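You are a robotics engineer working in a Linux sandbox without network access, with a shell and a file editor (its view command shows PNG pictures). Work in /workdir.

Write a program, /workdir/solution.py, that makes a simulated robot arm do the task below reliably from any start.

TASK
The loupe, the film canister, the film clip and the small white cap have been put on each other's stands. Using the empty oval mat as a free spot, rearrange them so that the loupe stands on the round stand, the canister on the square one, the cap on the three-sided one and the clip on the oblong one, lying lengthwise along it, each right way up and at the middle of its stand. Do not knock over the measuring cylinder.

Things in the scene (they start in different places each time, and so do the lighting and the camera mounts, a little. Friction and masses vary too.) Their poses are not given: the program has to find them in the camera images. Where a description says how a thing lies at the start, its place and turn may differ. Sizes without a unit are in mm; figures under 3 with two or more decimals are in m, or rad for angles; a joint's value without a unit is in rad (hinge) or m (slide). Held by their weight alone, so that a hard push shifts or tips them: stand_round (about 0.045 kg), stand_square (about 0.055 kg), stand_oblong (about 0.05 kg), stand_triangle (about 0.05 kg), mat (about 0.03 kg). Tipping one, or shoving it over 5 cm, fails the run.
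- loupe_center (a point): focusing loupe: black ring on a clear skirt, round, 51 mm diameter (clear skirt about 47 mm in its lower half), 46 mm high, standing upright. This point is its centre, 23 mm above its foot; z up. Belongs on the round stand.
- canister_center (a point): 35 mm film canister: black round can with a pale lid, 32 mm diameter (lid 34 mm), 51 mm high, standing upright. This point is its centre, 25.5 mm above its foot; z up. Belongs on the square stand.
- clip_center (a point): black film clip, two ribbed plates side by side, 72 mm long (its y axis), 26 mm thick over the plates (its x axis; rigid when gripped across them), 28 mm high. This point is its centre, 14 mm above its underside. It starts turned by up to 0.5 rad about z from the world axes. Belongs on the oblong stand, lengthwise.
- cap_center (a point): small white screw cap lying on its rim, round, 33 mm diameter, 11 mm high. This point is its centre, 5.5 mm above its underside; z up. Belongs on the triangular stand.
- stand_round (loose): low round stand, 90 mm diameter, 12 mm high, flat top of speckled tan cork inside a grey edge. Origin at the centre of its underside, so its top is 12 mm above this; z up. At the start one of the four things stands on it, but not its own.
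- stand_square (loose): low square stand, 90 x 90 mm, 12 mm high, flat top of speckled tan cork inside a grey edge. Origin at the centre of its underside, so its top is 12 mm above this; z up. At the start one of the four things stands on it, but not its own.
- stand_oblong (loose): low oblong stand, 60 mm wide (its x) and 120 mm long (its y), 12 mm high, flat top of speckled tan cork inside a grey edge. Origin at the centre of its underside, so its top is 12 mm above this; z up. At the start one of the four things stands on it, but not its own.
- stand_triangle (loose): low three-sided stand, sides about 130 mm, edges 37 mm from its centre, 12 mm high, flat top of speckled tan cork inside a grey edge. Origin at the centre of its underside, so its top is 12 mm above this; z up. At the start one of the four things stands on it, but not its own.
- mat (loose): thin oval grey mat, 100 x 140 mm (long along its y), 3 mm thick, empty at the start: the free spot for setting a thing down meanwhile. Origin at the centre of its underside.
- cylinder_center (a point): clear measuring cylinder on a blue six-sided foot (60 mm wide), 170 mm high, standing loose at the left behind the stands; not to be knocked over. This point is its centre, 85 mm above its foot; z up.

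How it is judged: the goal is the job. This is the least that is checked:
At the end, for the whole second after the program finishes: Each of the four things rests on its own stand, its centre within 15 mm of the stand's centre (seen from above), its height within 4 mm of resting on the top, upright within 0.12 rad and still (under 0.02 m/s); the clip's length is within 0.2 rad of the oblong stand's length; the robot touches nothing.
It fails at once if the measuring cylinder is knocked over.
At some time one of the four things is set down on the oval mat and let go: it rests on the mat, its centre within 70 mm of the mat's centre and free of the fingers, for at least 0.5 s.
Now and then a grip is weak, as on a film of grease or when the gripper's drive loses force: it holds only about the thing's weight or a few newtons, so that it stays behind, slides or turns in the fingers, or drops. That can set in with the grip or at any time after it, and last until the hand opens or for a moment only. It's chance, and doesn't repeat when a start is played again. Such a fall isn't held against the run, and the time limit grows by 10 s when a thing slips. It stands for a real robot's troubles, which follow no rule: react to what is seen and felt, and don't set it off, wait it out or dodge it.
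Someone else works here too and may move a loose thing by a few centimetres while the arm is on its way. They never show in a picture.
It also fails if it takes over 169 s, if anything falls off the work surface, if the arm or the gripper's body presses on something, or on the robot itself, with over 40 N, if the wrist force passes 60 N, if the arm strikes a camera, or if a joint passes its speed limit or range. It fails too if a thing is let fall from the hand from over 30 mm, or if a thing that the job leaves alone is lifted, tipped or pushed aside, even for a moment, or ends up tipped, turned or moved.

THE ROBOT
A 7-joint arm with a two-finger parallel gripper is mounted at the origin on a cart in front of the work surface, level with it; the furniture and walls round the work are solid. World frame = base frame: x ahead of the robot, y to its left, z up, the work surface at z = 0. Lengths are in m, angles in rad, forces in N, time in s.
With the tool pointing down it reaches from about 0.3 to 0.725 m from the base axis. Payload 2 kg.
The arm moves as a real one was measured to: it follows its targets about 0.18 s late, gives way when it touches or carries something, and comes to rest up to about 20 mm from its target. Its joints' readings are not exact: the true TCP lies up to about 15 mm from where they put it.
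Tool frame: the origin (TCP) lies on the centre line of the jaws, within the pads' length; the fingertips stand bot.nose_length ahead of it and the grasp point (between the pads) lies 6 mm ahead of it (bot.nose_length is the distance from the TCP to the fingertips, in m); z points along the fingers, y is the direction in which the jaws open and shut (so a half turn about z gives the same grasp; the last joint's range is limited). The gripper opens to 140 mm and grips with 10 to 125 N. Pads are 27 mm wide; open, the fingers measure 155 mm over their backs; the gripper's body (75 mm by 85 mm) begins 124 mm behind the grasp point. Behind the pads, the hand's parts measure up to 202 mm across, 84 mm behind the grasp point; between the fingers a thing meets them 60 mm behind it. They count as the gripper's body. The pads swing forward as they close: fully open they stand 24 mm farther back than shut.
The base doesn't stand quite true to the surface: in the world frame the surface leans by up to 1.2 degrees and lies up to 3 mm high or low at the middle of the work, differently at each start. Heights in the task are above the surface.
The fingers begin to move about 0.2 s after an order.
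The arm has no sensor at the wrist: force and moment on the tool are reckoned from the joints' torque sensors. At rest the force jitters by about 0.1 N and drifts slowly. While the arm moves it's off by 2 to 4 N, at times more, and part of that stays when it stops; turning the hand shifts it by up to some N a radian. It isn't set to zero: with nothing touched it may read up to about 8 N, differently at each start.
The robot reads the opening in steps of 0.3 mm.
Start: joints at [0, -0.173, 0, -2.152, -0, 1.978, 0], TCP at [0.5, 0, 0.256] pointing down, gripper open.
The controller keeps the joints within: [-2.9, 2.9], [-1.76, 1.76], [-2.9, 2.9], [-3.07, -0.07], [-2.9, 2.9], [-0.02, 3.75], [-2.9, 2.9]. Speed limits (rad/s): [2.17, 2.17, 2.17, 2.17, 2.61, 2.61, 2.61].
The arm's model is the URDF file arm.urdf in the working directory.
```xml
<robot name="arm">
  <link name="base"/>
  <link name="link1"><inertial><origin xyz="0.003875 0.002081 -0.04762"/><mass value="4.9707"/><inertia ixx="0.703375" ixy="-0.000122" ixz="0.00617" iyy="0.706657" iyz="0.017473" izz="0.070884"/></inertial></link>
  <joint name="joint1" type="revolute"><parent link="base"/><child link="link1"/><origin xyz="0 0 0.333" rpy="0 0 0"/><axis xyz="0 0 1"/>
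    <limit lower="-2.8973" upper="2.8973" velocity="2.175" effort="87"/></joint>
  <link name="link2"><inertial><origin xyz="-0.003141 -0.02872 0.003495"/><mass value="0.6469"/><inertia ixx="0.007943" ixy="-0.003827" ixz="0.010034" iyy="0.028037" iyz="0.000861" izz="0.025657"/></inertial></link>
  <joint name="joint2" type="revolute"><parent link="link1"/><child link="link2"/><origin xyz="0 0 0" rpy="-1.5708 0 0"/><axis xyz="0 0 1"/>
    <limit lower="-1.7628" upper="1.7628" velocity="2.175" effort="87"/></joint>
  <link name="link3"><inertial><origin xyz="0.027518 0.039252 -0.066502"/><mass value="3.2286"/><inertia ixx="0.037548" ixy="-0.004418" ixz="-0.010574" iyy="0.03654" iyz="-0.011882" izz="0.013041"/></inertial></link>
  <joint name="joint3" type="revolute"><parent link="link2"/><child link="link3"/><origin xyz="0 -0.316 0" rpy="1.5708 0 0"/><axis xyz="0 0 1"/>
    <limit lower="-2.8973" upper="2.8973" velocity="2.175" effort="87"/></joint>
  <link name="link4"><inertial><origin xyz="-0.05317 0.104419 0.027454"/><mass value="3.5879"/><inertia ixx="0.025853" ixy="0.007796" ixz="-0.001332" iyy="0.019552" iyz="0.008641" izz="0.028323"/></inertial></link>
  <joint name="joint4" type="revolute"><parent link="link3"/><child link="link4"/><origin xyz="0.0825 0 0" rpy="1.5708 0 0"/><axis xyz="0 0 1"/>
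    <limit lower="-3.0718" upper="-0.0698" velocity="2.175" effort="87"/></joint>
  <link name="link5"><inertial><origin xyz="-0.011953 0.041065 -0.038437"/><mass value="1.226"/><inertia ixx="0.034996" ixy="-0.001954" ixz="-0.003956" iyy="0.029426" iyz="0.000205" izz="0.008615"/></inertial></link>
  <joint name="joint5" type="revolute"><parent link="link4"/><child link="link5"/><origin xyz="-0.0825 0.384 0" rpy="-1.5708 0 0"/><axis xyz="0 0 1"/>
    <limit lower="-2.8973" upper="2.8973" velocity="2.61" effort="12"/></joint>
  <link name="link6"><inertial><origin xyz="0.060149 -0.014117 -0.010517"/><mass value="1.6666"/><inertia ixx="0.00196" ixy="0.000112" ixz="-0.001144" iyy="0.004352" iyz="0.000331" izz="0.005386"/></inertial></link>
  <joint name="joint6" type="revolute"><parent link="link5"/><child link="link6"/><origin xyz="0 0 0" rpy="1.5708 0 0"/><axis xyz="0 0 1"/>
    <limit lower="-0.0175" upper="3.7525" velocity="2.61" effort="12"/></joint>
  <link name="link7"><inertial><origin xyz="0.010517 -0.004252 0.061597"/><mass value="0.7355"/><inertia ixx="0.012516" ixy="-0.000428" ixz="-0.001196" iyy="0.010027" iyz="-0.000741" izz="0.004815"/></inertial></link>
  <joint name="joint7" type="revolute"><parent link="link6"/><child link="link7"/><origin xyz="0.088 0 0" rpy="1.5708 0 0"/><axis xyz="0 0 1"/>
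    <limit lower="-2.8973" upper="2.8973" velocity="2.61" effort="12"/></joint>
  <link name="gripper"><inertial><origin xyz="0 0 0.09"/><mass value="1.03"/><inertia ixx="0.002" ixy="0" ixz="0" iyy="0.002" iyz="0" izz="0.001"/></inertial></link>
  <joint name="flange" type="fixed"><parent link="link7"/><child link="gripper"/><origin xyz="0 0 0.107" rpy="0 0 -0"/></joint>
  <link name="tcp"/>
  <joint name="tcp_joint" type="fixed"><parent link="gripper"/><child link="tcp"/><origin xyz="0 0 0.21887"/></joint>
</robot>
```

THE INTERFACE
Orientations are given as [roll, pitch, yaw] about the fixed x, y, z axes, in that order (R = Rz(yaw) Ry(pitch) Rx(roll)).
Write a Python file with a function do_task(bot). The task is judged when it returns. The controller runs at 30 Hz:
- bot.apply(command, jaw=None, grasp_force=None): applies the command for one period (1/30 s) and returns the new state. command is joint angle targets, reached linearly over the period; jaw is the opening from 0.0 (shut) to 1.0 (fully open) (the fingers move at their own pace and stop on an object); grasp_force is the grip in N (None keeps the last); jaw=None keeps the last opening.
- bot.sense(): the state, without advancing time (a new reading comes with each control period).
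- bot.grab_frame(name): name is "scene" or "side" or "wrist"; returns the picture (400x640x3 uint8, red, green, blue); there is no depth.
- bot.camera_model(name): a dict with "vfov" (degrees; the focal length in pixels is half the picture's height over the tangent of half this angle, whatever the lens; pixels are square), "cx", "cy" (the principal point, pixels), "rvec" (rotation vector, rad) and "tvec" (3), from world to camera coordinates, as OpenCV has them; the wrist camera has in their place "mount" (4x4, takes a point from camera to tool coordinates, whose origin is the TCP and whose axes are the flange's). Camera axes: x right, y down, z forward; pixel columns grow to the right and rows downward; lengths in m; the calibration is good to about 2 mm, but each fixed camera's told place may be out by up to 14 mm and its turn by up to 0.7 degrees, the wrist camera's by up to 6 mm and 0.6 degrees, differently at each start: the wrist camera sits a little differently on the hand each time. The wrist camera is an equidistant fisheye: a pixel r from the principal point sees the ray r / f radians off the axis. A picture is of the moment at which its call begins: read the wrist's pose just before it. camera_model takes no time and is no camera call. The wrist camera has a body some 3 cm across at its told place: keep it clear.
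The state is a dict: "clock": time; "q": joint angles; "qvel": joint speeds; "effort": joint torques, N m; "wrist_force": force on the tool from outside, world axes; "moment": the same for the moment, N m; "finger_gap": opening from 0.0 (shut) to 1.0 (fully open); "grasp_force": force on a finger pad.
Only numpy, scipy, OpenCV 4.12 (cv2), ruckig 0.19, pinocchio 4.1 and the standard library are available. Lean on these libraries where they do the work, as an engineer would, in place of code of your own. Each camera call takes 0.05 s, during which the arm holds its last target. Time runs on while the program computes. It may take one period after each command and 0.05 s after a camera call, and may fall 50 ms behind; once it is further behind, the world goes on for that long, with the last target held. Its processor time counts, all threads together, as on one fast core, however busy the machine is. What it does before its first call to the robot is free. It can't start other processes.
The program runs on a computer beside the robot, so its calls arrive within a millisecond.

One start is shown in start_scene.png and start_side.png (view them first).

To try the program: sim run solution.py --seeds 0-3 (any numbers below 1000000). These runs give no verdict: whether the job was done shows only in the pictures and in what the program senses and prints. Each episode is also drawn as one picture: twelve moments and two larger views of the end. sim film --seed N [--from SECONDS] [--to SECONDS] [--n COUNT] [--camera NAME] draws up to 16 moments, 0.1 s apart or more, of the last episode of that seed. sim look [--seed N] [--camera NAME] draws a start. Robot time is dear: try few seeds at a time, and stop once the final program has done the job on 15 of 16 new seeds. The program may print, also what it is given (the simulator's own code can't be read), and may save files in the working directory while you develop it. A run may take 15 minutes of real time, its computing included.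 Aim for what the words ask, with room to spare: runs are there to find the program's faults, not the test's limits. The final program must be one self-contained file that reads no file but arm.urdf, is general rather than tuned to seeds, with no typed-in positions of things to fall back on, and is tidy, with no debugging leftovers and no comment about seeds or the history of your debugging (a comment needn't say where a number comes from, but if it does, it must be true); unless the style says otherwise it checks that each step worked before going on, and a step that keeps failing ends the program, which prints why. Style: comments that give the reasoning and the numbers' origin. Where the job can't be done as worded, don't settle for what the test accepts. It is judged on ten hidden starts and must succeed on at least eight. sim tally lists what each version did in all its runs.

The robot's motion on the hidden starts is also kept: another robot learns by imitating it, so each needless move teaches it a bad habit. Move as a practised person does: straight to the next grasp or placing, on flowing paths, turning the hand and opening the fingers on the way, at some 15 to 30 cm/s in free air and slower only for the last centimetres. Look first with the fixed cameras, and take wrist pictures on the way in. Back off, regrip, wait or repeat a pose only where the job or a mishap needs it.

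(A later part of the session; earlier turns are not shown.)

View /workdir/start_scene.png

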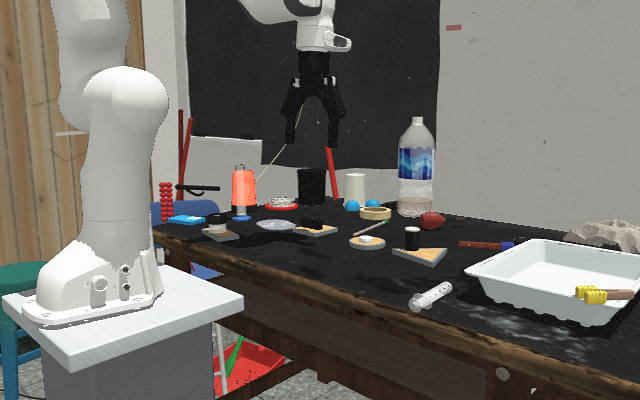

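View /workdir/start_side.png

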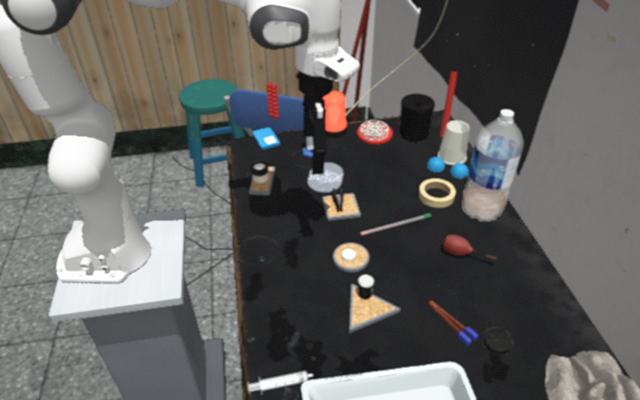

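```bash
cd /workdir; cat > part_a.py <<'E'
"""Put the loupe, the canister, the clip and the cap back on their own stands.

Seeing: every body is a few convex parts of known size and colour. A picture is
resampled onto a level plane, and the body's drawn likeness is slid over it. The side
camera gives the layout; the wrist camera, calibrated on the fingertips, follows each
target all the way in, which cancels the errors of the joints and of the mounts.

Doing: a thing whose stand is free goes there; if there is none, one is parked on the mat.
The next step is always chosen from where things were last seen, so a slip or a moved
thing needs no plan of its own.

Units are m, rad, s and N.
"""
from collections import deque
from dataclasses import dataclass, field, replace
from itertools import product

import cv2
import numpy as np
import pinocchio as pin
import ruckig
from scipy.ndimage import gaussian_filter, map_coordinates, maximum_filter
from scipy.optimize import linear_sum_assignment

cv2.setNumThreads(1)  # all threads' time is charged, so more of them gain nothing


class Failure(Exception):
    """A step keeps failing; the message says which."""


def rot(yaw, pitch=0.0, roll=0.0):
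    return pin.rpy.rpyToMatrix(float(roll), float(pitch), float(yaw))


def wrap(angle, period=2 * np.pi):
    return (angle + period / 2) % period - period / 2


def ramp(value, low, high):
    return np.clip((value - low) / (high - low), 0, 1)


def distance(a, b):
    """Distance seen from above."""
    return float(np.hypot(a[0] - b[0], a[1] - b[1]))


# ---------------------------------------------------------------------------- shapes

DARK, PALE, CORK, BLUE = range(4)


def ngon(radius, n=24):
    angle = np.arange(n) * 2 * np.pi / n
    return radius * np.c_[np.cos(angle), np.sin(angle)]


def rect(half_x, half_y):
    return np.array([[1, -1], [1, 1], [-1, 1], [-1, -1]]) * [half_x, half_y]


def prism(outline, *heights):
    return np.vstack([np.c_[outline, np.full(len(outline), z)] for z in heights])


def stand_outlines(inset):
    return {"round": ngon(0.045 - inset, 48),
            "square": rect(0.045 - inset, 0.045 - inset),
            "oblong": rect(0.030 - inset, 0.060 - inset),
            "triangle": ngon(2 * (0.037 - inset), 3)}


@dataclass
class Shape:
    parts: list                 # (vertices, colour, weight) of each convex part
    height: float
    width: float                # for a thing: across the jaws
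    period: float = 0.0         # turn after which it looks the same; 0 if round
    outline: np.ndarray = None  # a support's top, anticlockwise
    edge: np.ndarray = None     # the line on that top which pictures show best


def make_shapes():
    """Outer sizes are the task's. The 4 mm grey edge, the lens, the lid's depth and the
    clip's plates and spring were measured in wrist pictures."""
    shapes = {}
    periods = {"round": 0, "square": np.pi / 2, "oblong": np.pi, "triangle": 2 * np.pi / 3}
    corks = stand_outlines(0.004)
    for name, outline in stand_outlines(0).items():
        parts = [(prism(outline, 0, 0.012), PALE, 0.5), (prism(corks[name], 0.012), CORK, 1)]
        shapes[name] = Shape(parts, 0.012, 0.09, periods[name], outline, corks[name])
    oval = ngon(0.05, 48) @ rot(np.pi / 48)[:2, :2].T
    oval[:, 1] += 0.02 * np.sign(oval[:, 1])
    shapes["mat"] = Shape([(prism(oval, 0.003), PALE, 1)], 0.003, 0.1, np.pi, oval, oval)
    shapes["loupe"] = Shape([(prism(ngon(0.0235), 0, 0.021), PALE, 0.3),
                             (prism(ngon(0.025), 0.021, 0.046), DARK, 1),
                             (prism(ngon(0.016), 0.044), PALE, 1)], 0.046, 0.051)
    shapes["canister"] = Shape([(prism(ngon(0.016), 0, 0.046), DARK, 1),
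                                (prism(ngon(0.017), 0.046, 0.051), PALE, 1)], 0.051, 0.033)
    shapes["cap"] = Shape([(prism(ngon(0.0165), 0, 0.011), PALE, 1)], 0.011, 0.033)
    plate = np.array([[0.002, -0.036], [0.0065, -0.036], [0.0135, 0.036], [0.008, 0.036]])
    shapes["clip"] = Shape([(prism(plate, 0, 0.028), DARK, 1),
                            (prism(plate * [-1, 1], 0, 0.028), DARK, 1),
                            (prism(ngon(0.005) + [0, 0.002], 0.004, 0.024), PALE, 0.5)],
                           0.028, 0.026, 2 * np.pi)
    shapes["cylinder"] = Shape([(prism(ngon(0.028), 0, 0.008), BLUE, 1),
                                (prism(ngon(0.013), 0.008, 0.04), PALE, 0.3)], 0.17, 0.03)
    return shapes


SHAPES = make_shapes()
HOME = {"loupe": "round", "canister": "square", "clip": "oblong", "cap": "triangle"}


@dataclass
class Body:
    name: str
    foot: np.ndarray     # the point of the surface under its centre
    yaw: float = 0.0
    lying: bool = False  # tipped over, so that its top points along its yaw

    @property
    def shape(self):
        return SHAPES[self.name]

    @property
    def height(self):
        return self.shape.width if self.lying else self.shape.height

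    @property
    def top(self):
        return self.foot[2] + self.height

    @property
    def centre(self):
        return self.foot + [0, 0, self.height / 2]

    @property
    def period(self):
        return 2 * np.pi if self.lying else self.shape.period

    def parts(self):
        turn, centre = rot(self.yaw, self.lying * np.pi / 2), self.centre
        return [((points - [0, 0, self.shape.height / 2]) @ turn.T + centre, colour, weight)
                for points, colour, weight in self.shape.parts]

    def depth_inside(self, point):
        """How far a point lies inside this support's outline (negative outside)."""
        local = (np.asarray(point[:2]) - self.foot[:2]) @ rot(self.yaw)[:2, :2]
        return cv2.pointPolygonTest(np.float32(self.shape.outline), tuple(local), True)


JAW_SPAN = 0.14
PAD_HALF_WIDTH = 0.0135
FINGER_THICKNESS = 0.0075  # (155 mm over the backs - 140 mm opening) / 2


def setback(gap):
    """How far the fingertips stand behind their shut position: the arc of a 100 mm link
    whose start angle is chosen to give the stated 24 mm at full opening."""
    return 0.1 * (np.sqrt(1 - 0.048 ** 2) - np.sqrt(1 - (gap / 0.2 - 0.048) ** 2))


def hand_parts(gap):
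    """Convex parts that cover the hand. The hand frame has the tool's axes and its origin
    between the shut fingertips."""
    tip, inner = -setback(gap), gap / 2
    finger = prism(rect(PAD_HALF_WIDTH, 0.004) + [0, inner + 0.004], tip, tip - 0.07)
    links = np.vstack([prism(rect(0.019, 0.016) + [0, inner + 0.016], tip - 0.06, tip - 0.08),
                       prism(rect(0.019, 0.03) + [0, 0.035], -0.143)])
    return [finger, links, finger * [1, -1, 1], links * [1, -1, 1],
            prism(rect(0.0375, 0.0425), -0.143, -0.2)]


# ---------------------------------------------------------------------------- seeing

class View:
    """One picture, the pose of its camera, and which of its pixels are blocked."""

    def __init__(self, image, model, pose):
        self.image, self.pose, self.fisheye = image, pose, "mount" in model
        self.focal = image.shape[0] / 2 / np.tan(np.radians(model["vfov"]) / 2)
        self.principal = np.array([model["cx"], model["cy"]])
        self.open = np.full(image.shape[:2], 255, np.uint8)

    @property
    def eye(self):
        return self.pose[:3, 3]

    def project(self, points):
        p = (points - self.eye) @ self.pose[:3, :3]
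        if self.fisheye:
            radius = np.sqrt(p[..., 0] ** 2 + p[..., 1] ** 2) + 1e-12
            scale = np.arctan2(radius, p[..., 2]) / radius
        else:
            scale = 1 / p[..., 2]
        return p[..., :2] * (self.focal * scale)[..., None] + self.principal

    def block(self, points, margin):
        """Mark a convex solid, grown by a margin in pixels, as blocking the view."""
        hull = cv2.convexHull(np.int32(np.round(self.project(points))))
        cv2.fillConvexPoly(self.open, hull, 0)
        cv2.polylines(self.open, [hull], True, 0, 2 * margin)

    def cast(self, points, z):
        """Where the rays through some points meet the level plane at height z."""
        rays = points - self.eye
        return self.eye[:2] + rays[:, :2] * (z - self.eye[2]) / rays[:, 2:]


@dataclass
class Patch:
    """A grid on a level plane as one view sees it: columns along x, rows along y."""
    view: View
    corner: np.ndarray
    size: np.ndarray
    z: float
    step: float

    def sample(self):
        """The picture on this grid, and how far each cell is in plain view."""
        xs, ys = (self.corner[i] + self.step * np.arange(self.size[i]) for i in (0, 1))
        grid = np.stack(np.broadcast_arrays(xs[None], ys[:, None], self.z), -1)
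        pixels = np.float32(self.view.project(grid))
        return (np.float32(cv2.remap(self.view.image, pixels, None, cv2.INTER_LINEAR,
                                     borderMode=cv2.BORDER_REPLICATE)),
                np.float32(cv2.remap(self.view.open, pixels, None, cv2.INTER_LINEAR)) / 255)

    def draw(self, parts, fine=1):
        """Parts painted far to near, a channel for each colour, supersampled `fine` times."""
        canvas = np.zeros((self.size[1] * fine, self.size[0] * fine, 4), np.uint8)
        for points, colour, weight in sorted(
                parts, key=lambda part: -np.linalg.norm(part[0].mean(0) - self.view.eye)):
            cells = ((self.view.cast(points, self.z) - self.corner) / self.step + 0.5) * fine - 0.5
            paint = [255 * weight * (channel == colour) for channel in range(4)]
            cv2.fillConvexPoly(canvas, cv2.convexHull(np.int32(cells * 16)), paint, shift=4)
        canvas = cv2.resize(canvas, tuple(map(int, self.size)), interpolation=cv2.INTER_AREA)
        return np.float32(canvas) / 255


def colours(rgb):
    """Soft shares of DARK, PALE, CORK and BLUE. The limits lie between the levels seen in
    the pictures; hues are taken as ratios, which the hand's shadow leaves unchanged."""
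    red, green, blue = cv2.split(rgb)
    lit = ramp(green, 62, 95)
    cork = ramp((np.minimum(red, green) - blue) / (green + 10), 0.10, 0.20) * ramp(green, 50, 75)
    azure = (ramp((blue - green) / (blue + 10), 0.15, 0.25) * ramp(blue, 70, 100)
             * ramp(red / (green + 1), 0.25, 0.4) * ramp(red / (green + 1), 0.9, 0.8))
    rest = 1 - cork - azure
    return cv2.merge([rest * (1 - lit), rest * lit, cork, azure])


def edge_field(rgb, step):
    """A field whose sum over a region is the length, in m, of that region's border along
    which the picture is brighter inside (by Gauss's theorem). Blue parts white from cork
    best, and its logarithm lets black show against the dark table."""
    level = cv2.GaussianBlur(np.log(rgb[..., 2] + 10), (0, 0), 0.7)
    dy, dx = np.gradient(level)
    norm = np.sqrt(dx ** 2 + dy ** 2 + 0.08 ** 2)
    return -(np.gradient(dx / norm, axis=1) + np.gradient(dy / norm, axis=0)) * step


def peak_offset(values, i):
    """Offset from i of the top of the parabola through three neighbouring values."""
    if not 0 < i < len(values) - 1:
        return 0.0
    a, b, c = values[i - 1:i + 2]
    return float((a - c) / (2 * (a - 2 * b + c) - 1e-15))


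@dataclass
class Match:
    body: Body
    score: float    # area of picture that the body explains better than its background
    quality: float  # that, as a share of what a perfect likeness would explain
    seen: float     # share of the body in plain view


EDGE_WORTH = 0.002  # a matching edge counts like a matching strip this wide


def match(view, body, radius, turns=(0.0,), under=(), beside=(), step=0.0015):
    """The best place for a body within `radius` of where it is thought to be, trying the
    evenly spaced `turns`. The supports `under` it are its background; pixels taken by the
    bodies `beside` it are left out."""
    z = body.centre[2]
    poses = [replace(body, yaw=body.yaw + turn).parts() for turn in turns]
    extent = view.cast(np.vstack([part[0] for parts in poses for part in parts]), z)
    size = np.int32(np.ptp(extent, axis=0) / step) + 5
    reach = int(radius / step)
    small = Patch(view, extent.min(0) - 2 * step, size, z, step)
    large = Patch(view, small.corner - reach * step, size + 2 * reach, z, step)

    rgb, visible = large.sample()
    if beside:
        others = [(part[0], DARK, 1) for other in beside for part in other.parts()]
        visible *= 1 - cv2.dilate(large.draw(others)[..., DARK], None)
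    background = large.draw([(p, colour, 1) for b in under for p, colour, _ in b.parts()])
    background[..., DARK] = 1 - background[..., PALE] - background[..., CORK]
    shares = colours(rgb)
    gain = (shares - np.einsum("ijk,ijk->ij", shares, background)[..., None]) * step ** 2
    edges = EDGE_WORTH * edge_field(rgb, step)
    gain[..., PALE] += edges
    gain[..., DARK] -= edges
    gain = cv2.split(gain * visible[..., None])

    used = {colour for _, colour, _ in body.shape.parts}
    likenesses = [small.draw(parts, fine=2) for parts in poses]
    scores = np.array([sum(cv2.matchTemplate(gain[c], likeness[..., c], cv2.TM_CCORR)
                           for c in used) for likeness in likenesses])
    k, row, col = np.unravel_index(scores.argmax(), scores.shape)
    shift = np.array([col + peak_offset(scores[k, row], col) - reach,
                      row + peak_offset(scores[k, :, col], row) - reach, 0]) * step
    turn = np.interp(k + peak_offset(scores.max((1, 2)), k), range(len(turns)), turns)

    likeness, window = likenesses[k], np.s_[row:row + size[1], col:col + size[0]]
    border = np.hypot(*np.gradient(likeness[..., PALE] - likeness[..., DARK])) * step
    ideal = (likeness * (1 - background[window])).sum(-1) * step ** 2 + EDGE_WORTH * border
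    in_view = float((ideal * visible[window]).sum())
    score = float(scores[k, row, col])
    return Match(replace(body, foot=body.foot + shift, yaw=body.yaw + turn),
                 score, score / (in_view + 1e-6), in_view / float(ideal.sum()))


def all_turns(body, spacing=0.2):
    count = max(1, int(np.ceil(body.period / spacing)))
    return (np.arange(count) - count // 2) * body.period / count


def near_turns(body, spacing, each_way):
    return spacing * np.arange(-each_way, each_way + 1) if body.period else (0.0,)


def dot_line(corners, spacing):
    """Evenly spaced points along a polyline, and each one's neighbour 0.1 mm further on."""
    along = np.r_[0, np.cumsum(np.linalg.norm(np.diff(corners, axis=0), axis=1))]
    at = np.arange(spacing / 2, along[-1] - spacing / 4, spacing)
    return np.array([[np.interp(at + ahead, along, axis) for axis in corners.T]
                     for ahead in (0, 1e-4)]).transpose(0, 2, 1)


def fit_edges(view, level, dots, pivot, spread, searches, contrast, usable=None):
    """Shift (x, y, z) and turn (about z, at `pivot`) dotted lines onto the steps of the
    image `level`, which must be high on a line's left as the camera sees it. `spread` is
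    the prior uncertainty of the four; `searches` are the pixels searched in each round.
    Returns the four and the share of the dots that came to lie on a step."""
    def pixels(move):
        return view.project((dots - pivot) @ rot(move[3]).T + pivot + move[:3])

    move, prior = np.zeros(4), np.diag(1 / np.square(spread))
    for search in searches:
        here, ahead = pixels(move)
        normal = (ahead - here)[:, ::-1] * [-1, 1]
        normal /= np.linalg.norm(normal, axis=1, keepdims=True)
        offsets = np.arange(-search - 1.5, search + 1.6, 0.5)
        line = (here[:, None] + offsets[:, None] * normal[:, None]).transpose(2, 0, 1)[::-1]
        profile = map_coordinates(level, line, order=1, mode="nearest")
        fall = profile[:, :-4] - profile[:, 4:]  # over 2 px, about the lens's blur
        best = fall[:, 1:-1].argmax(1) + 1
        a, b, c = (fall[np.arange(len(best)), best + i] for i in (-1, 0, 1))
        error = offsets[best + 2] + 0.5 * np.clip((a - c) / (2 * (a - 2 * b + c) - 1e-9), -1, 1)
        good = b > contrast
        if usable is not None:
            good &= map_coordinates(usable, line, order=0).min(1) > 0
        slope = np.stack([((pixels(move + nudge)[0] - here) * normal).sum(1) / 1e-4
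                          for nudge in 1e-4 * np.eye(4)], 1)
        change = np.zeros(4)
        for tolerance in (search, search / 2, 0.7, 0.5):  # reweighting sheds false edges
            weight = good / (1 + ((error - slope @ change) / tolerance) ** 2) ** 2
            change = np.linalg.solve(slope.T * weight @ slope + prior,
                                     slope.T @ (weight * error) - prior @ move)
        move += change
    return move, float(np.mean(good & (abs(error - slope @ change) < 0.8)))


def fit_support(view, support, beside, z_spread):
    """Refine a support on its edge. The edge's known size also gives its height."""
    red, green, blue = cv2.split(np.float32(view.image))
    level = green if support.name == "mat" else (red + green) / 2 - blue
    usable = view.open.copy()
    for other in beside:
        outline = view.project(np.vstack([part[0] for part in other.parts()]))
        cv2.fillConvexPoly(usable, cv2.convexHull(np.int32(outline)), 0)
    edge = prism(support.shape.edge, support.height) @ rot(support.yaw).T + support.foot
    move, share = fit_edges(view, level, dot_line(np.vstack([edge, edge[:1]]), 0.003),
                            support.foot, (0.02, 0.02, z_spread, 0.3 if support.period else 1e-4),
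                            (5, 2, 2), 15, usable)
    return replace(support, foot=support.foot + move[:3], yaw=support.yaw + move[3]), share


def calibrate_mount(image, model, mount, gap):
    """Correct the wrist camera's pose in the hand frame so that the fingers' outlines fall
    where the picture has them. Returns it with the share of the outlines that fitted."""
    x, y, z = PAD_HALF_WIDTH, gap / 2, -setback(gap)
    back = y + FINGER_THICKNESS
    outline = np.array([[x, y, z - 0.03], [x, y, z], [-x, y, z], [-x, back, z],
                        [-x, back, z - 0.03]])
    dots = np.hstack([dot_line(outline[::-1], 0.0015), dot_line(outline * [1, -1, 1], 0.0015)])
    view = View(image, model, mount)
    level = cv2.GaussianBlur(np.float32(image).mean(-1), (0, 0), 0.6)
    # A grid over the stated 6 mm and 0.6 degrees comes first: with the steps capped, the
    # faint but complete outline beats any bright edge beside it.
    here, ahead = view.project(dots)
    normal = (ahead - here)[:, ::-1] * [-1, 1]
    normal /= np.linalg.norm(normal, axis=1, keepdims=True)
    across = np.arange(-0.009, 0.0091, 0.001)
    shifts = np.array(list(product(across, across, across[::3])))
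    pixels = view.project(dots[0] + shifts[:, None])
    outside, inside = (cv2.remap(level, np.float32(pixels + side * normal), None, cv2.INTER_LINEAR)
                       for side in (-1.2, 1.2))
    shift = shifts[np.clip(outside - inside, -8, 8).sum(1).argmax()]
    move, share = fit_edges(view, level, dots + shift, shift, (0.01, 0.01, 0.01, 0.01), (2, 2, 1), 3)
    return pin.SE3(rot(move[3]), shift + move[:3]).inverse().homogeneous @ mount, share


def work_area(view, z, step):
    """The table ahead of the base, as far as the arm reaches."""
    return Patch(view, np.array([0.22, -0.56]), np.int32(np.array([0.6, 1.12]) / step), z, step)


def blobs(view, colour, size, count):
    """The clearest spots of a colour, of about this size, that lie within the arm's reach
    (0.3 to 0.725 m, plus the camera's error)."""
    patch = work_area(view, 0.01, 0.005)
    share = colours(patch.sample()[0])[..., colour]
    sigma = size / 4 / patch.step
    response = gaussian_filter(share, sigma) - gaussian_filter(share, 2 * sigma)
    peaks = (response == maximum_filter(response, int(4 * sigma) | 1)) & (response > 0.02)
    cells = np.argwhere(peaks)[np.argsort(-response[peaks])]
    spots = [np.r_[patch.corner + patch.step * cell[::-1], 0] for cell in cells]
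    return [spot for spot in spots if spot[0] > 0.3 and np.linalg.norm(spot) < 0.76][:count]


def match_in_all(views, body, radius, under=()):
    """A body's summed score in several views, and its place in the clearest of them."""
    found = [match(view, body, radius, all_turns(body, 0.26), under, step=0.003) for view in views]
    return sum(m.score for m in found), max(found, key=lambda m: m.quality * m.seen), found


def assign(views, names, spots, radius, under=()):
    """Give each name one of the spots, so that together they explain the most."""
    if len(spots) < len(names):
        raise Failure(f"too few places in the pictures for: {', '.join(names)}")
    table = [[match_in_all(views, Body(name, spot), radius, under) for spot in spots]
             for name in names]
    rows, cols = linear_sum_assignment([[cell[0] for cell in row] for row in table], True)
    return {names[r]: table[r][c][1:] for r, c in zip(rows, cols)}
E
cat > t1.py <<'E'
from part_a import *
from probe2 import fk
import pickle,glob,time
np.set_printoptions(precision=1,suppress=True,linewidth=200)
N=np.eye(4);N[2,3]=.025
def wview(im,c,mount,s):
    H=fk(s['q'])@N;v=View(im,c,H@mount)
    for p in hand_parts(s['finger_gap']*.14):v.block(p@H[:3,:3].T+H[:3,3],2)
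    return v
def show(v,bodies,k=2):
    im=v.image.copy();im[v.open==0,0]+=50;im=cv2.resize(im,None,fx=k,fy=k,interpolation=cv2.INTER_CUBIC)
    for b in bodies:
        for p,c,w in b.parts():cv2.polylines(im,[cv2.convexHull(np.int32(((v.project(p)+.5)*k-.5)*16))],True,(0,255,0) if b.name in HOME else (255,0,255),1,cv2.LINE_AA,4)
    return im
if __name__=='__main__':
  O=[]
  for f in sorted(glob.glob('data/start_*')):
    d=pickle.load(open(f,'rb'));c=d['wrist_m'];m0=np.linalg.inv(N)@c['mount'];t=time.process_time()
    m,sh=calibrate_mount(d['wrist'],c,m0,.14);E=m@np.linalg.inv(m0);print(f,E[:3,3]*1e3,E[1,0]*57.3,sh,time.process_time()-t)
    if '50109' in f:M0=m
    w=wview(d['wrist'],c,m,d['s']);c=d['side_m'];s=View(d['side'],c,pin.SE3(cv2.Rodrigues(c['rvec'])[0],c['tvec']).inverse().homogeneous)
    H=fk(d['s']['q'])@N
    for p in hand_parts(.14):s.block(p@H[:3,:3].T+H[:3,3],4)
    V=[s,w];r=assign(V,list(HOME.values()),blobs(s,CORK,.08,6),.04)
    r|=assign(V,['mat'],blobs(s,PALE,.12,3),.04);r|=assign(V,['cylinder'],blobs(s,BLUE,.06,2)+blobs(w,BLUE,.06,2),.035)
    off=[a[1].body.foot-a[0].body.foot for b,a in r.values() if min(x.seen for x in a)>.8];s.pose[:3,3]+=np.median(off,0)
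    sup=[b.body for n,(b,a) in r.items() if n!='cylinder']
    r|=assign(V,list(HOME),[b.foot+[0,0,.012] for b in sup[:4]],.03,sup)
    print(' t',time.process_time()-t,np.median(off,0)*1e3,np.std(off,0)*1e3)
    for n,(b,a) in r.items():print('  ',n,b.body.foot*1e3,*['| %.0f q%.2f s%.2f'%(x.score*1e6,x.quality,x.seen) for x in a])
    B=[b.body for b,a in r.values()];O.append(np.hstack([show(s,B,3)[400:1000,650:1350],show(w,B)[100:700,140:1140]]))
  cv2.imwrite('pics/o1.png',np.vstack(O[:3])[...,::-1])
  L,I,c=pickle.load(open('data/p2.pkl','rb'))
  for ks,sn,tn,xy in(((0,1,2),'square','clip',(.482,-.144)),((3,4,5),'triangle','loupe',(.448,.047)),((4,5,6),'oblong','canister',(.42,.249)),((7,8,9),'round','cap',(.662,.182)),((1,10,11,12,13,14,15),'mat',None,(.65,-.104))):
    for k in ks:
        t=time.process_time();v=wview(I[k][1],c,M0,I[k][0]);b=Body(sn,np.r_[xy,0]);a=match(v,b,.04,all_turns(b),step=.003);b,sh=fit_support(v,a.body,[],.01)
        print(k,sn,'q%.2f'%a.quality,b.foot*1e3,'%.3f %.2f'%(b.yaw,sh),'%.3f'%(time.process_time()-t),end=' ')
        if tn:
            T=Body(tn,b.foot+[0,0,.012]);a=match(v,T,.04,all_turns(T,.1),[b]);print(tn,a.body.foot*1e3,'%.3f q%.2f s%.2f'%(a.body.yaw,a.quality,a.seen),'%.3f'%(time.process_time()-t),end='')
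        print()
E
OMP_NUM_THREADS=1 OPENBLAS_NUM_THREADS=1 python3 t1.py
```

View /workdir/pics/o1.png

```text
data/start_-0.50109.pkl [-2.7  0.2  2.9] -0.03872871270371546 0.6746031746031746 0.052988849999999976
 t 0.564246447 [ 22.5 -22.2   0. ] [3.1 4.1 0. ]
   round [663.  181.6   0. ] | 4541 q0.63 s1.00 | 124 q0.69 s0.03
   square [ 479.3 -140.3    0. ] | 5130 q0.57 s1.00 | 4609 q0.54 s1.00
   oblong [421.3 253.3   0. ] | 3706 q0.45 s1.00 | 3127 q0.40 s1.00
   triangle [461.5  29.6   0. ] | 4417 q0.54 s1.00 | 4055 q0.54 s1.00
   mat [652.4 -95.1   0. ] | 12864 q1.00 s1.00 | 1429 q0.95 s0.12
   cylinder [366.8 568.3   0. ] | 1876 q0.74 s1.00 | 1394 q0.74 s1.00
   loupe [489.1  28.1  12. ] | 2191 q0.66 s1.00 | 1972 q0.72 s1.00
   canister [448.1 227.8  12. ] | 2617 q0.81 s1.00 | 1660 q0.79 s1.00
   clip [ 462.6 -120.7   12. ] | 2390 q0.80 s1.00 | 1780 q0.71 s1.00
   cap [680.7 160.7  12. ] | 1572 q0.95 s1.00 | 228 q0.56 s0.29
data/start_-0.50218.pkl [ 4.9  0.3 -0.6] -0.7321474327357027 0.6904761904761905 0.029830581999999994
 t 0.54879349 [ 19.4 -25.1   0. ] [1.7 3.7 0. ]
   round [618.8 -34.4   0. ] | 4824 q0.68 s1.00 | 402 q0.66 s0.09
   square [445.  61.   0.] | 5843 q0.65 s1.00 | 6233 q0.74 s1.00
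   oblong [523.3 232.3   0. ] | 2351 q0.45 s0.66 | 3668 q0.48 s1.00
   triangle [675.3 179.2   0. ] | 3865 q0.46 s1.00 | 0 q0.00 s0.00
   mat [ 533.2 -216.9    0. ] | 12929 q1.00 s1.00 | 10998 q0.98 s0.87
   cylinder [619.  303.1   0. ] | 1877 q0.86 s0.92 | 0 q0.00 s0.00
   loupe [657.6 149.2  12. ] | 2965 q0.65 s1.00 | 0 q0.00 s0.00
   canister [526.7 225.3  12. ] | 1156 q0.69 s0.44 | 1719 q0.68 s1.00
   clip [596.6 -27.5  12. ] | 2226 q0.71 s1.00 | 1360 q0.78 s0.68
   cap [450.9  77.3  12. ] | -344 q-0.22 s1.00 | -564 q-0.52 s1.00
data/start_-0.50779.pkl [-0.5 -2.4  3.2] 0.357264253054162 0.6111111111111112 0.02732509999999988
 t 0.5649996479999999 [ 21.3 -28.1   0. ] [ 5.1 31.3  0. ]
   round [423.8 212.    0. ] | 1489 q0.20 s1.00 | 2197 q0.32 s1.00
   square [ 554.2 -263.     0. ] | 6270 q0.70 s1.00 | 3660 q0.45 s0.93
   oblong [624.1  71.7   0. ] | 981 q0.12 s1.00 | 2351 q0.48 s0.63
   triangle [ 690.4 -160.5    0. ] | 5019 q0.62 s1.00 | 28 q0.32 s0.01
   mat [512.1 -71.9   0. ] | 12506 q0.97 s1.00 | 12454 q0.99 s0.96
   cylinder [427.5 497.4   0. ] | 937 q0.38 s1.00 | 805 q0.45 s1.00
   loupe [623.9  62.3  12. ] | 3014 q0.67 s1.00 | 822 q0.65 s0.39
   canister [ 717.1 -181.    12. ] | 2253 q0.73 s1.00 | 0 q0.00 s0.00
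   clip [ 526.3 -233.    12. ] | 2873 q0.81 s1.00 | 2874 q0.82 s1.00
   cap [417.5 230.5  12. ] | 219 q0.14 s1.00 | 49 q0.04 s1.00
data/start_-0.51405.pkl [-2.  -5.2  2.2] -0.0729752773744217 0.7222222222222222 0.044089925999999835
 t 0.642742427 [ 8.8 -5.9  0. ] [7.1 3.2 0. ]
   round [551.6 -54.8   0. ] | 4158 q0.59 s1.00 | 2844 q0.42 s1.00
   square [ 472.1 -209.7    0. ] | 6054 q0.70 s1.00 | 6441 q0.75 s1.00
   oblong [614.  177.9   0. ] | 4138 q0.51 s0.99 | 1684 q0.79 s0.27
   triangle [415.1 238.9   0. ] | 2479 q0.30 s1.00 | 3192 q0.41 s1.00
   mat [ 619.  -228.6    0. ] | 12647 q0.98 s1.00 | 2245 q0.87 s0.20
   cylinder [422.9 489.4   0. ] | 1515 q0.62 s1.00 | 1246 q0.71 s1.00
   loupe [429.2 208.9  12. ] | 1929 q0.47 s1.00 | 1547 q0.39 s1.00
   canister [624.4 167.   12. ] | 1769 q0.52 s1.00 | 153 q0.19 s0.37
   clip [570.5 -63.   12. ] | 693 q0.45 s1.00 | 1229 q0.51 s1.00
   cap [ 468.3 -206.7   12. ] | 1229 q0.84 s1.00 | 1106 q0.83 s1.00
data/start_-0.51988.pkl [-0.5  0.6  5.8] 0.3083900038977356 0.6349206349206349 0.0332558319999996
 t 0.680323161 [  0.  -34.2   0. ] [ 6.8 17.8  0. ]
   round [ 657.3 -233.2    0. ] | 2259 q0.32 s1.00 | 0 q0.00 s0.00
   square [493.5 -19.    0. ] | 6092 q0.68 s1.00 | 6242 q0.74 s1.00
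   oblong [717.8  76.    0. ] | 2716 q0.33 s1.00 | 0 q0.00 s0.00
   triangle [ 513.8 -339.     0. ] | 5292 q0.67 s1.00 | 5871 q0.75 s1.00
   mat [470.8 170.9   0. ] | 12583 q1.00 s0.98 | 12873 q0.99 s1.00
   cylinder [415.5 583.6   0. ] | 1871 q0.75 s1.00 | 604 q0.33 s1.00
   loupe [714.6  46.   12. ] | 2547 q0.59 s1.00 | 0 q0.00 s0.00
   canister [ 543.8 -343.8   12. ] | 1647 q0.68 s1.00 | 95 q0.04 s1.00
   clip [ 651.5 -223.    12. ] | 2633 q0.73 s1.00 | 11 q0.07 s0.08
   cap [498.8 -17.9  12. ] | 1446 q0.93 s1.00 | 1044 q0.88 s1.00
data/start_-0.52381.pkl [ 1.3 -0.9 -3.3] 0.41826781120384615 0.6349206349206349 0.030295230999999756
 t 0.5729882110000002 [ 21.4 -17.2   0. ] [4.7 7.8 0. ]
   round [439.4 -36.9   0. ] | 1163 q0.16 s1.00 | 4832 q0.73 s1.00
   square [685.8 151.7   0. ] | 5924 q0.65 s1.00 | 0 q0.00 s0.00
   oblong [ 514.1 -180.3    0. ] | 1619 q0.21 s1.00 | 2955 q0.39 s1.00
   triangle [485.1 205.8   0. ] | 4577 q0.60 s0.92 | 4671 q0.60 s1.00
   mat [ 641.1 -174.5    0. ] | 12893 q0.99 s1.00 | 0 q0.00 s0.00
   cylinder [348. 588.   0.] | 1839 q0.74 s1.00 | 842 q0.45 s1.00
   loupe [ 508.4 -178.    12. ] | 2668 q0.63 s1.00 | 2418 q0.65 s1.00
   canister [488.  206.8  12. ] | 1983 q0.59 s1.00 | 1444 q0.65 s1.00
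   clip [449.4 -31.9  12. ] | 2176 q0.68 s1.00 | 125 q0.07 s1.00
   cap [699.4 149.4  12. ] | 1490 q0.91 s1.00 | 0 q0.00 s0.00
data/start_-0.52872.pkl [ 0.2 -1.1  3.8] 0.1378126077350616 0.6746031746031746 0.02768159100000034
 t 0.6529696520000003 [ 7.5 -5.3  0. ] [5.1 6.4 0. ]
   round [ 469.7 -291.     0. ] | 2612 q0.38 s1.00 | 3810 q0.55 s1.00
   square [402.  237.1   0. ] | 5581 q0.62 s1.00 | 5362 q0.62 s1.00
   oblong [ 677.6 -263.4    0. ] | 2057 q0.26 s1.00 | 105 q0.44 s0.03
   triangle [551.1  27.    0. ] | 3898 q0.47 s1.00 | 5584 q0.73 s1.00
   mat [ 454.1 -147.1    0. ] | 12897 q0.99 s1.00 | 12967 q1.00 s1.00
   cylinder [503.2 501.9   0. ] | 1849 q0.75 s1.00 | 1251 q0.70 s1.00
   loupe [ 681.  -274.1   12. ] | 2197 q0.59 s1.00 | 40 q0.25 s0.05
   canister [521.1   4.3  12. ] | 1984 q0.63 s1.00 | 987 q0.67 s1.00
   clip [ 466.8 -299.9   12. ] | 1012 q0.39 s1.00 | 944 q0.48 s1.00
   cap [412.4 233.7  12. ] | 1497 q0.89 s1.00 | 1070 q0.77 s1.00
data/start_-0.52938.pkl [-4.6  0.1  1.1] -0.11063368611242262 0.626984126984127 0.03003349100000019
 t 0.5565627830000004 [  1.4 -33.9   0. ] [ 3.3 15.2  0. ]
   round [ 456. -139.    0.] | 4382 q0.62 s1.00 | 4538 q0.68 s1.00
   square [605.5  44.3   0. ] | 4993 q0.56 s1.00 | 3300 q0.41 s0.93
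   oblong [ 569.2 -162.8    0. ] | 2044 q0.27 s1.00 | 3434 q0.56 s0.79
   triangle [ 701.2 -142.7    0. ] | 4722 q0.58 s1.00 | 63 q0.59 s0.01
   mat [391.4 247.6   0. ] | 12903 q0.99 s1.00 | 12731 q0.98 s1.00
   cylinder [412.6 588.    0. ] | 1871 q0.75 s1.00 | 268 q0.14 s1.00
   loupe [ 572.9 -168.    12. ] | 2749 q0.62 s1.00 | 1260 q0.70 s0.56
   canister [ 688.2 -143.5   12. ] | 2363 q0.77 s1.00 | 0 q0.00 s0.00
   clip [599.1  72.4  12. ] | 2369 q0.71 s1.00 | 1924 q0.76 s0.95
   cap [ 451.5 -154.5   12. ] | 1387 q0.91 s1.00 | 1039 q0.83 s1.00
0 square q0.64 [ 494.8 -152.1   -4.6] 0.258 0.88 0.015 clip [ 495.2 -156.2    7.4] -0.083 q0.39 s1.00 0.106
1 square q0.60 [ 494.2 -149.2   -3. ] 0.263 0.80 0.012 clip [ 494.5 -153.     9. ] -0.072 q0.43 s1.00 0.107
2 square q0.65 [ 494.8 -151.7   -4.7] 0.260 0.92 0.012 clip [ 495.  -157.1    7.3] -0.078 q0.34 s1.00 0.108
3 triangle q0.52 [462.7  37.1  -5.1] -0.236 0.71 0.017 loupe [491.2  36.5   6.9] 0.000 q0.82 s1.00 0.019
4 triangle q0.53 [462.   39.3  -3.7] -0.234 0.73 0.018 loupe [490.8  38.7   8.3] 0.000 q0.85 s0.96 0.020
5 triangle q0.56 [471.3  38.1   1.4] -0.238 0.75 0.017 loupe [500.4  36.8  13.4] 0.000 q0.67 s1.00 0.021
4 oblong q0.43 [435.7 242.5 -10.7] -0.371 0.79 0.021 canister [438.5 247.2   1.3] 0.000 q0.87 s1.00 0.023
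5 oblong q0.71 [445.2 238.9   1.8] -0.376 0.78 0.020 canister [447.  240.3  13.8] 0.000 q0.71 s1.00 0.022
6 oblong q0.68 [443.5 240.2   3.2] -0.372 0.59 0.019 canister [445.3 241.3  15.2] 0.000 q0.74 s1.00 0.021
7 round q0.71 [686.  165.8   3.1] -0.000 0.76 0.006 cap [680.4 167.3  15.1] 0.000 q0.96 s1.00 0.007
8 round q0.69 [684.5 168.    2.9] 0.000 0.45 0.005 cap [679.1 169.5  14.9] 0.000 q0.95 s1.00 0.007
9 round q0.74 [684.9 167.2   3.5] 0.000 0.67 0.005 cap [679.4 168.6  15.5] 0.000 q0.95 s1.00 0.007
1 mat q0.99 [ 664.1 -102.4   12.7] 0.068 0.66 0.013 
10 mat q0.99 [ 669.  -106.9    5.3] 0.056 0.64 0.014 
11 mat q1.00 [ 669.2 -106.4    3.6] 0.046 0.45 0.015 
12 mat q1.02 [ 669.2 -106.7    3.1] 0.052 0.44 0.015 
13 mat q1.03 [ 669.1 -106.5    3.7] 0.049 0.48 0.013 
14 mat q1.03 [ 669.1 -106.6    3.7] 0.050 0.49 0.013 
15 mat q1.00 [ 670.7 -105.     2.7] 0.062 0.44 0.013
```

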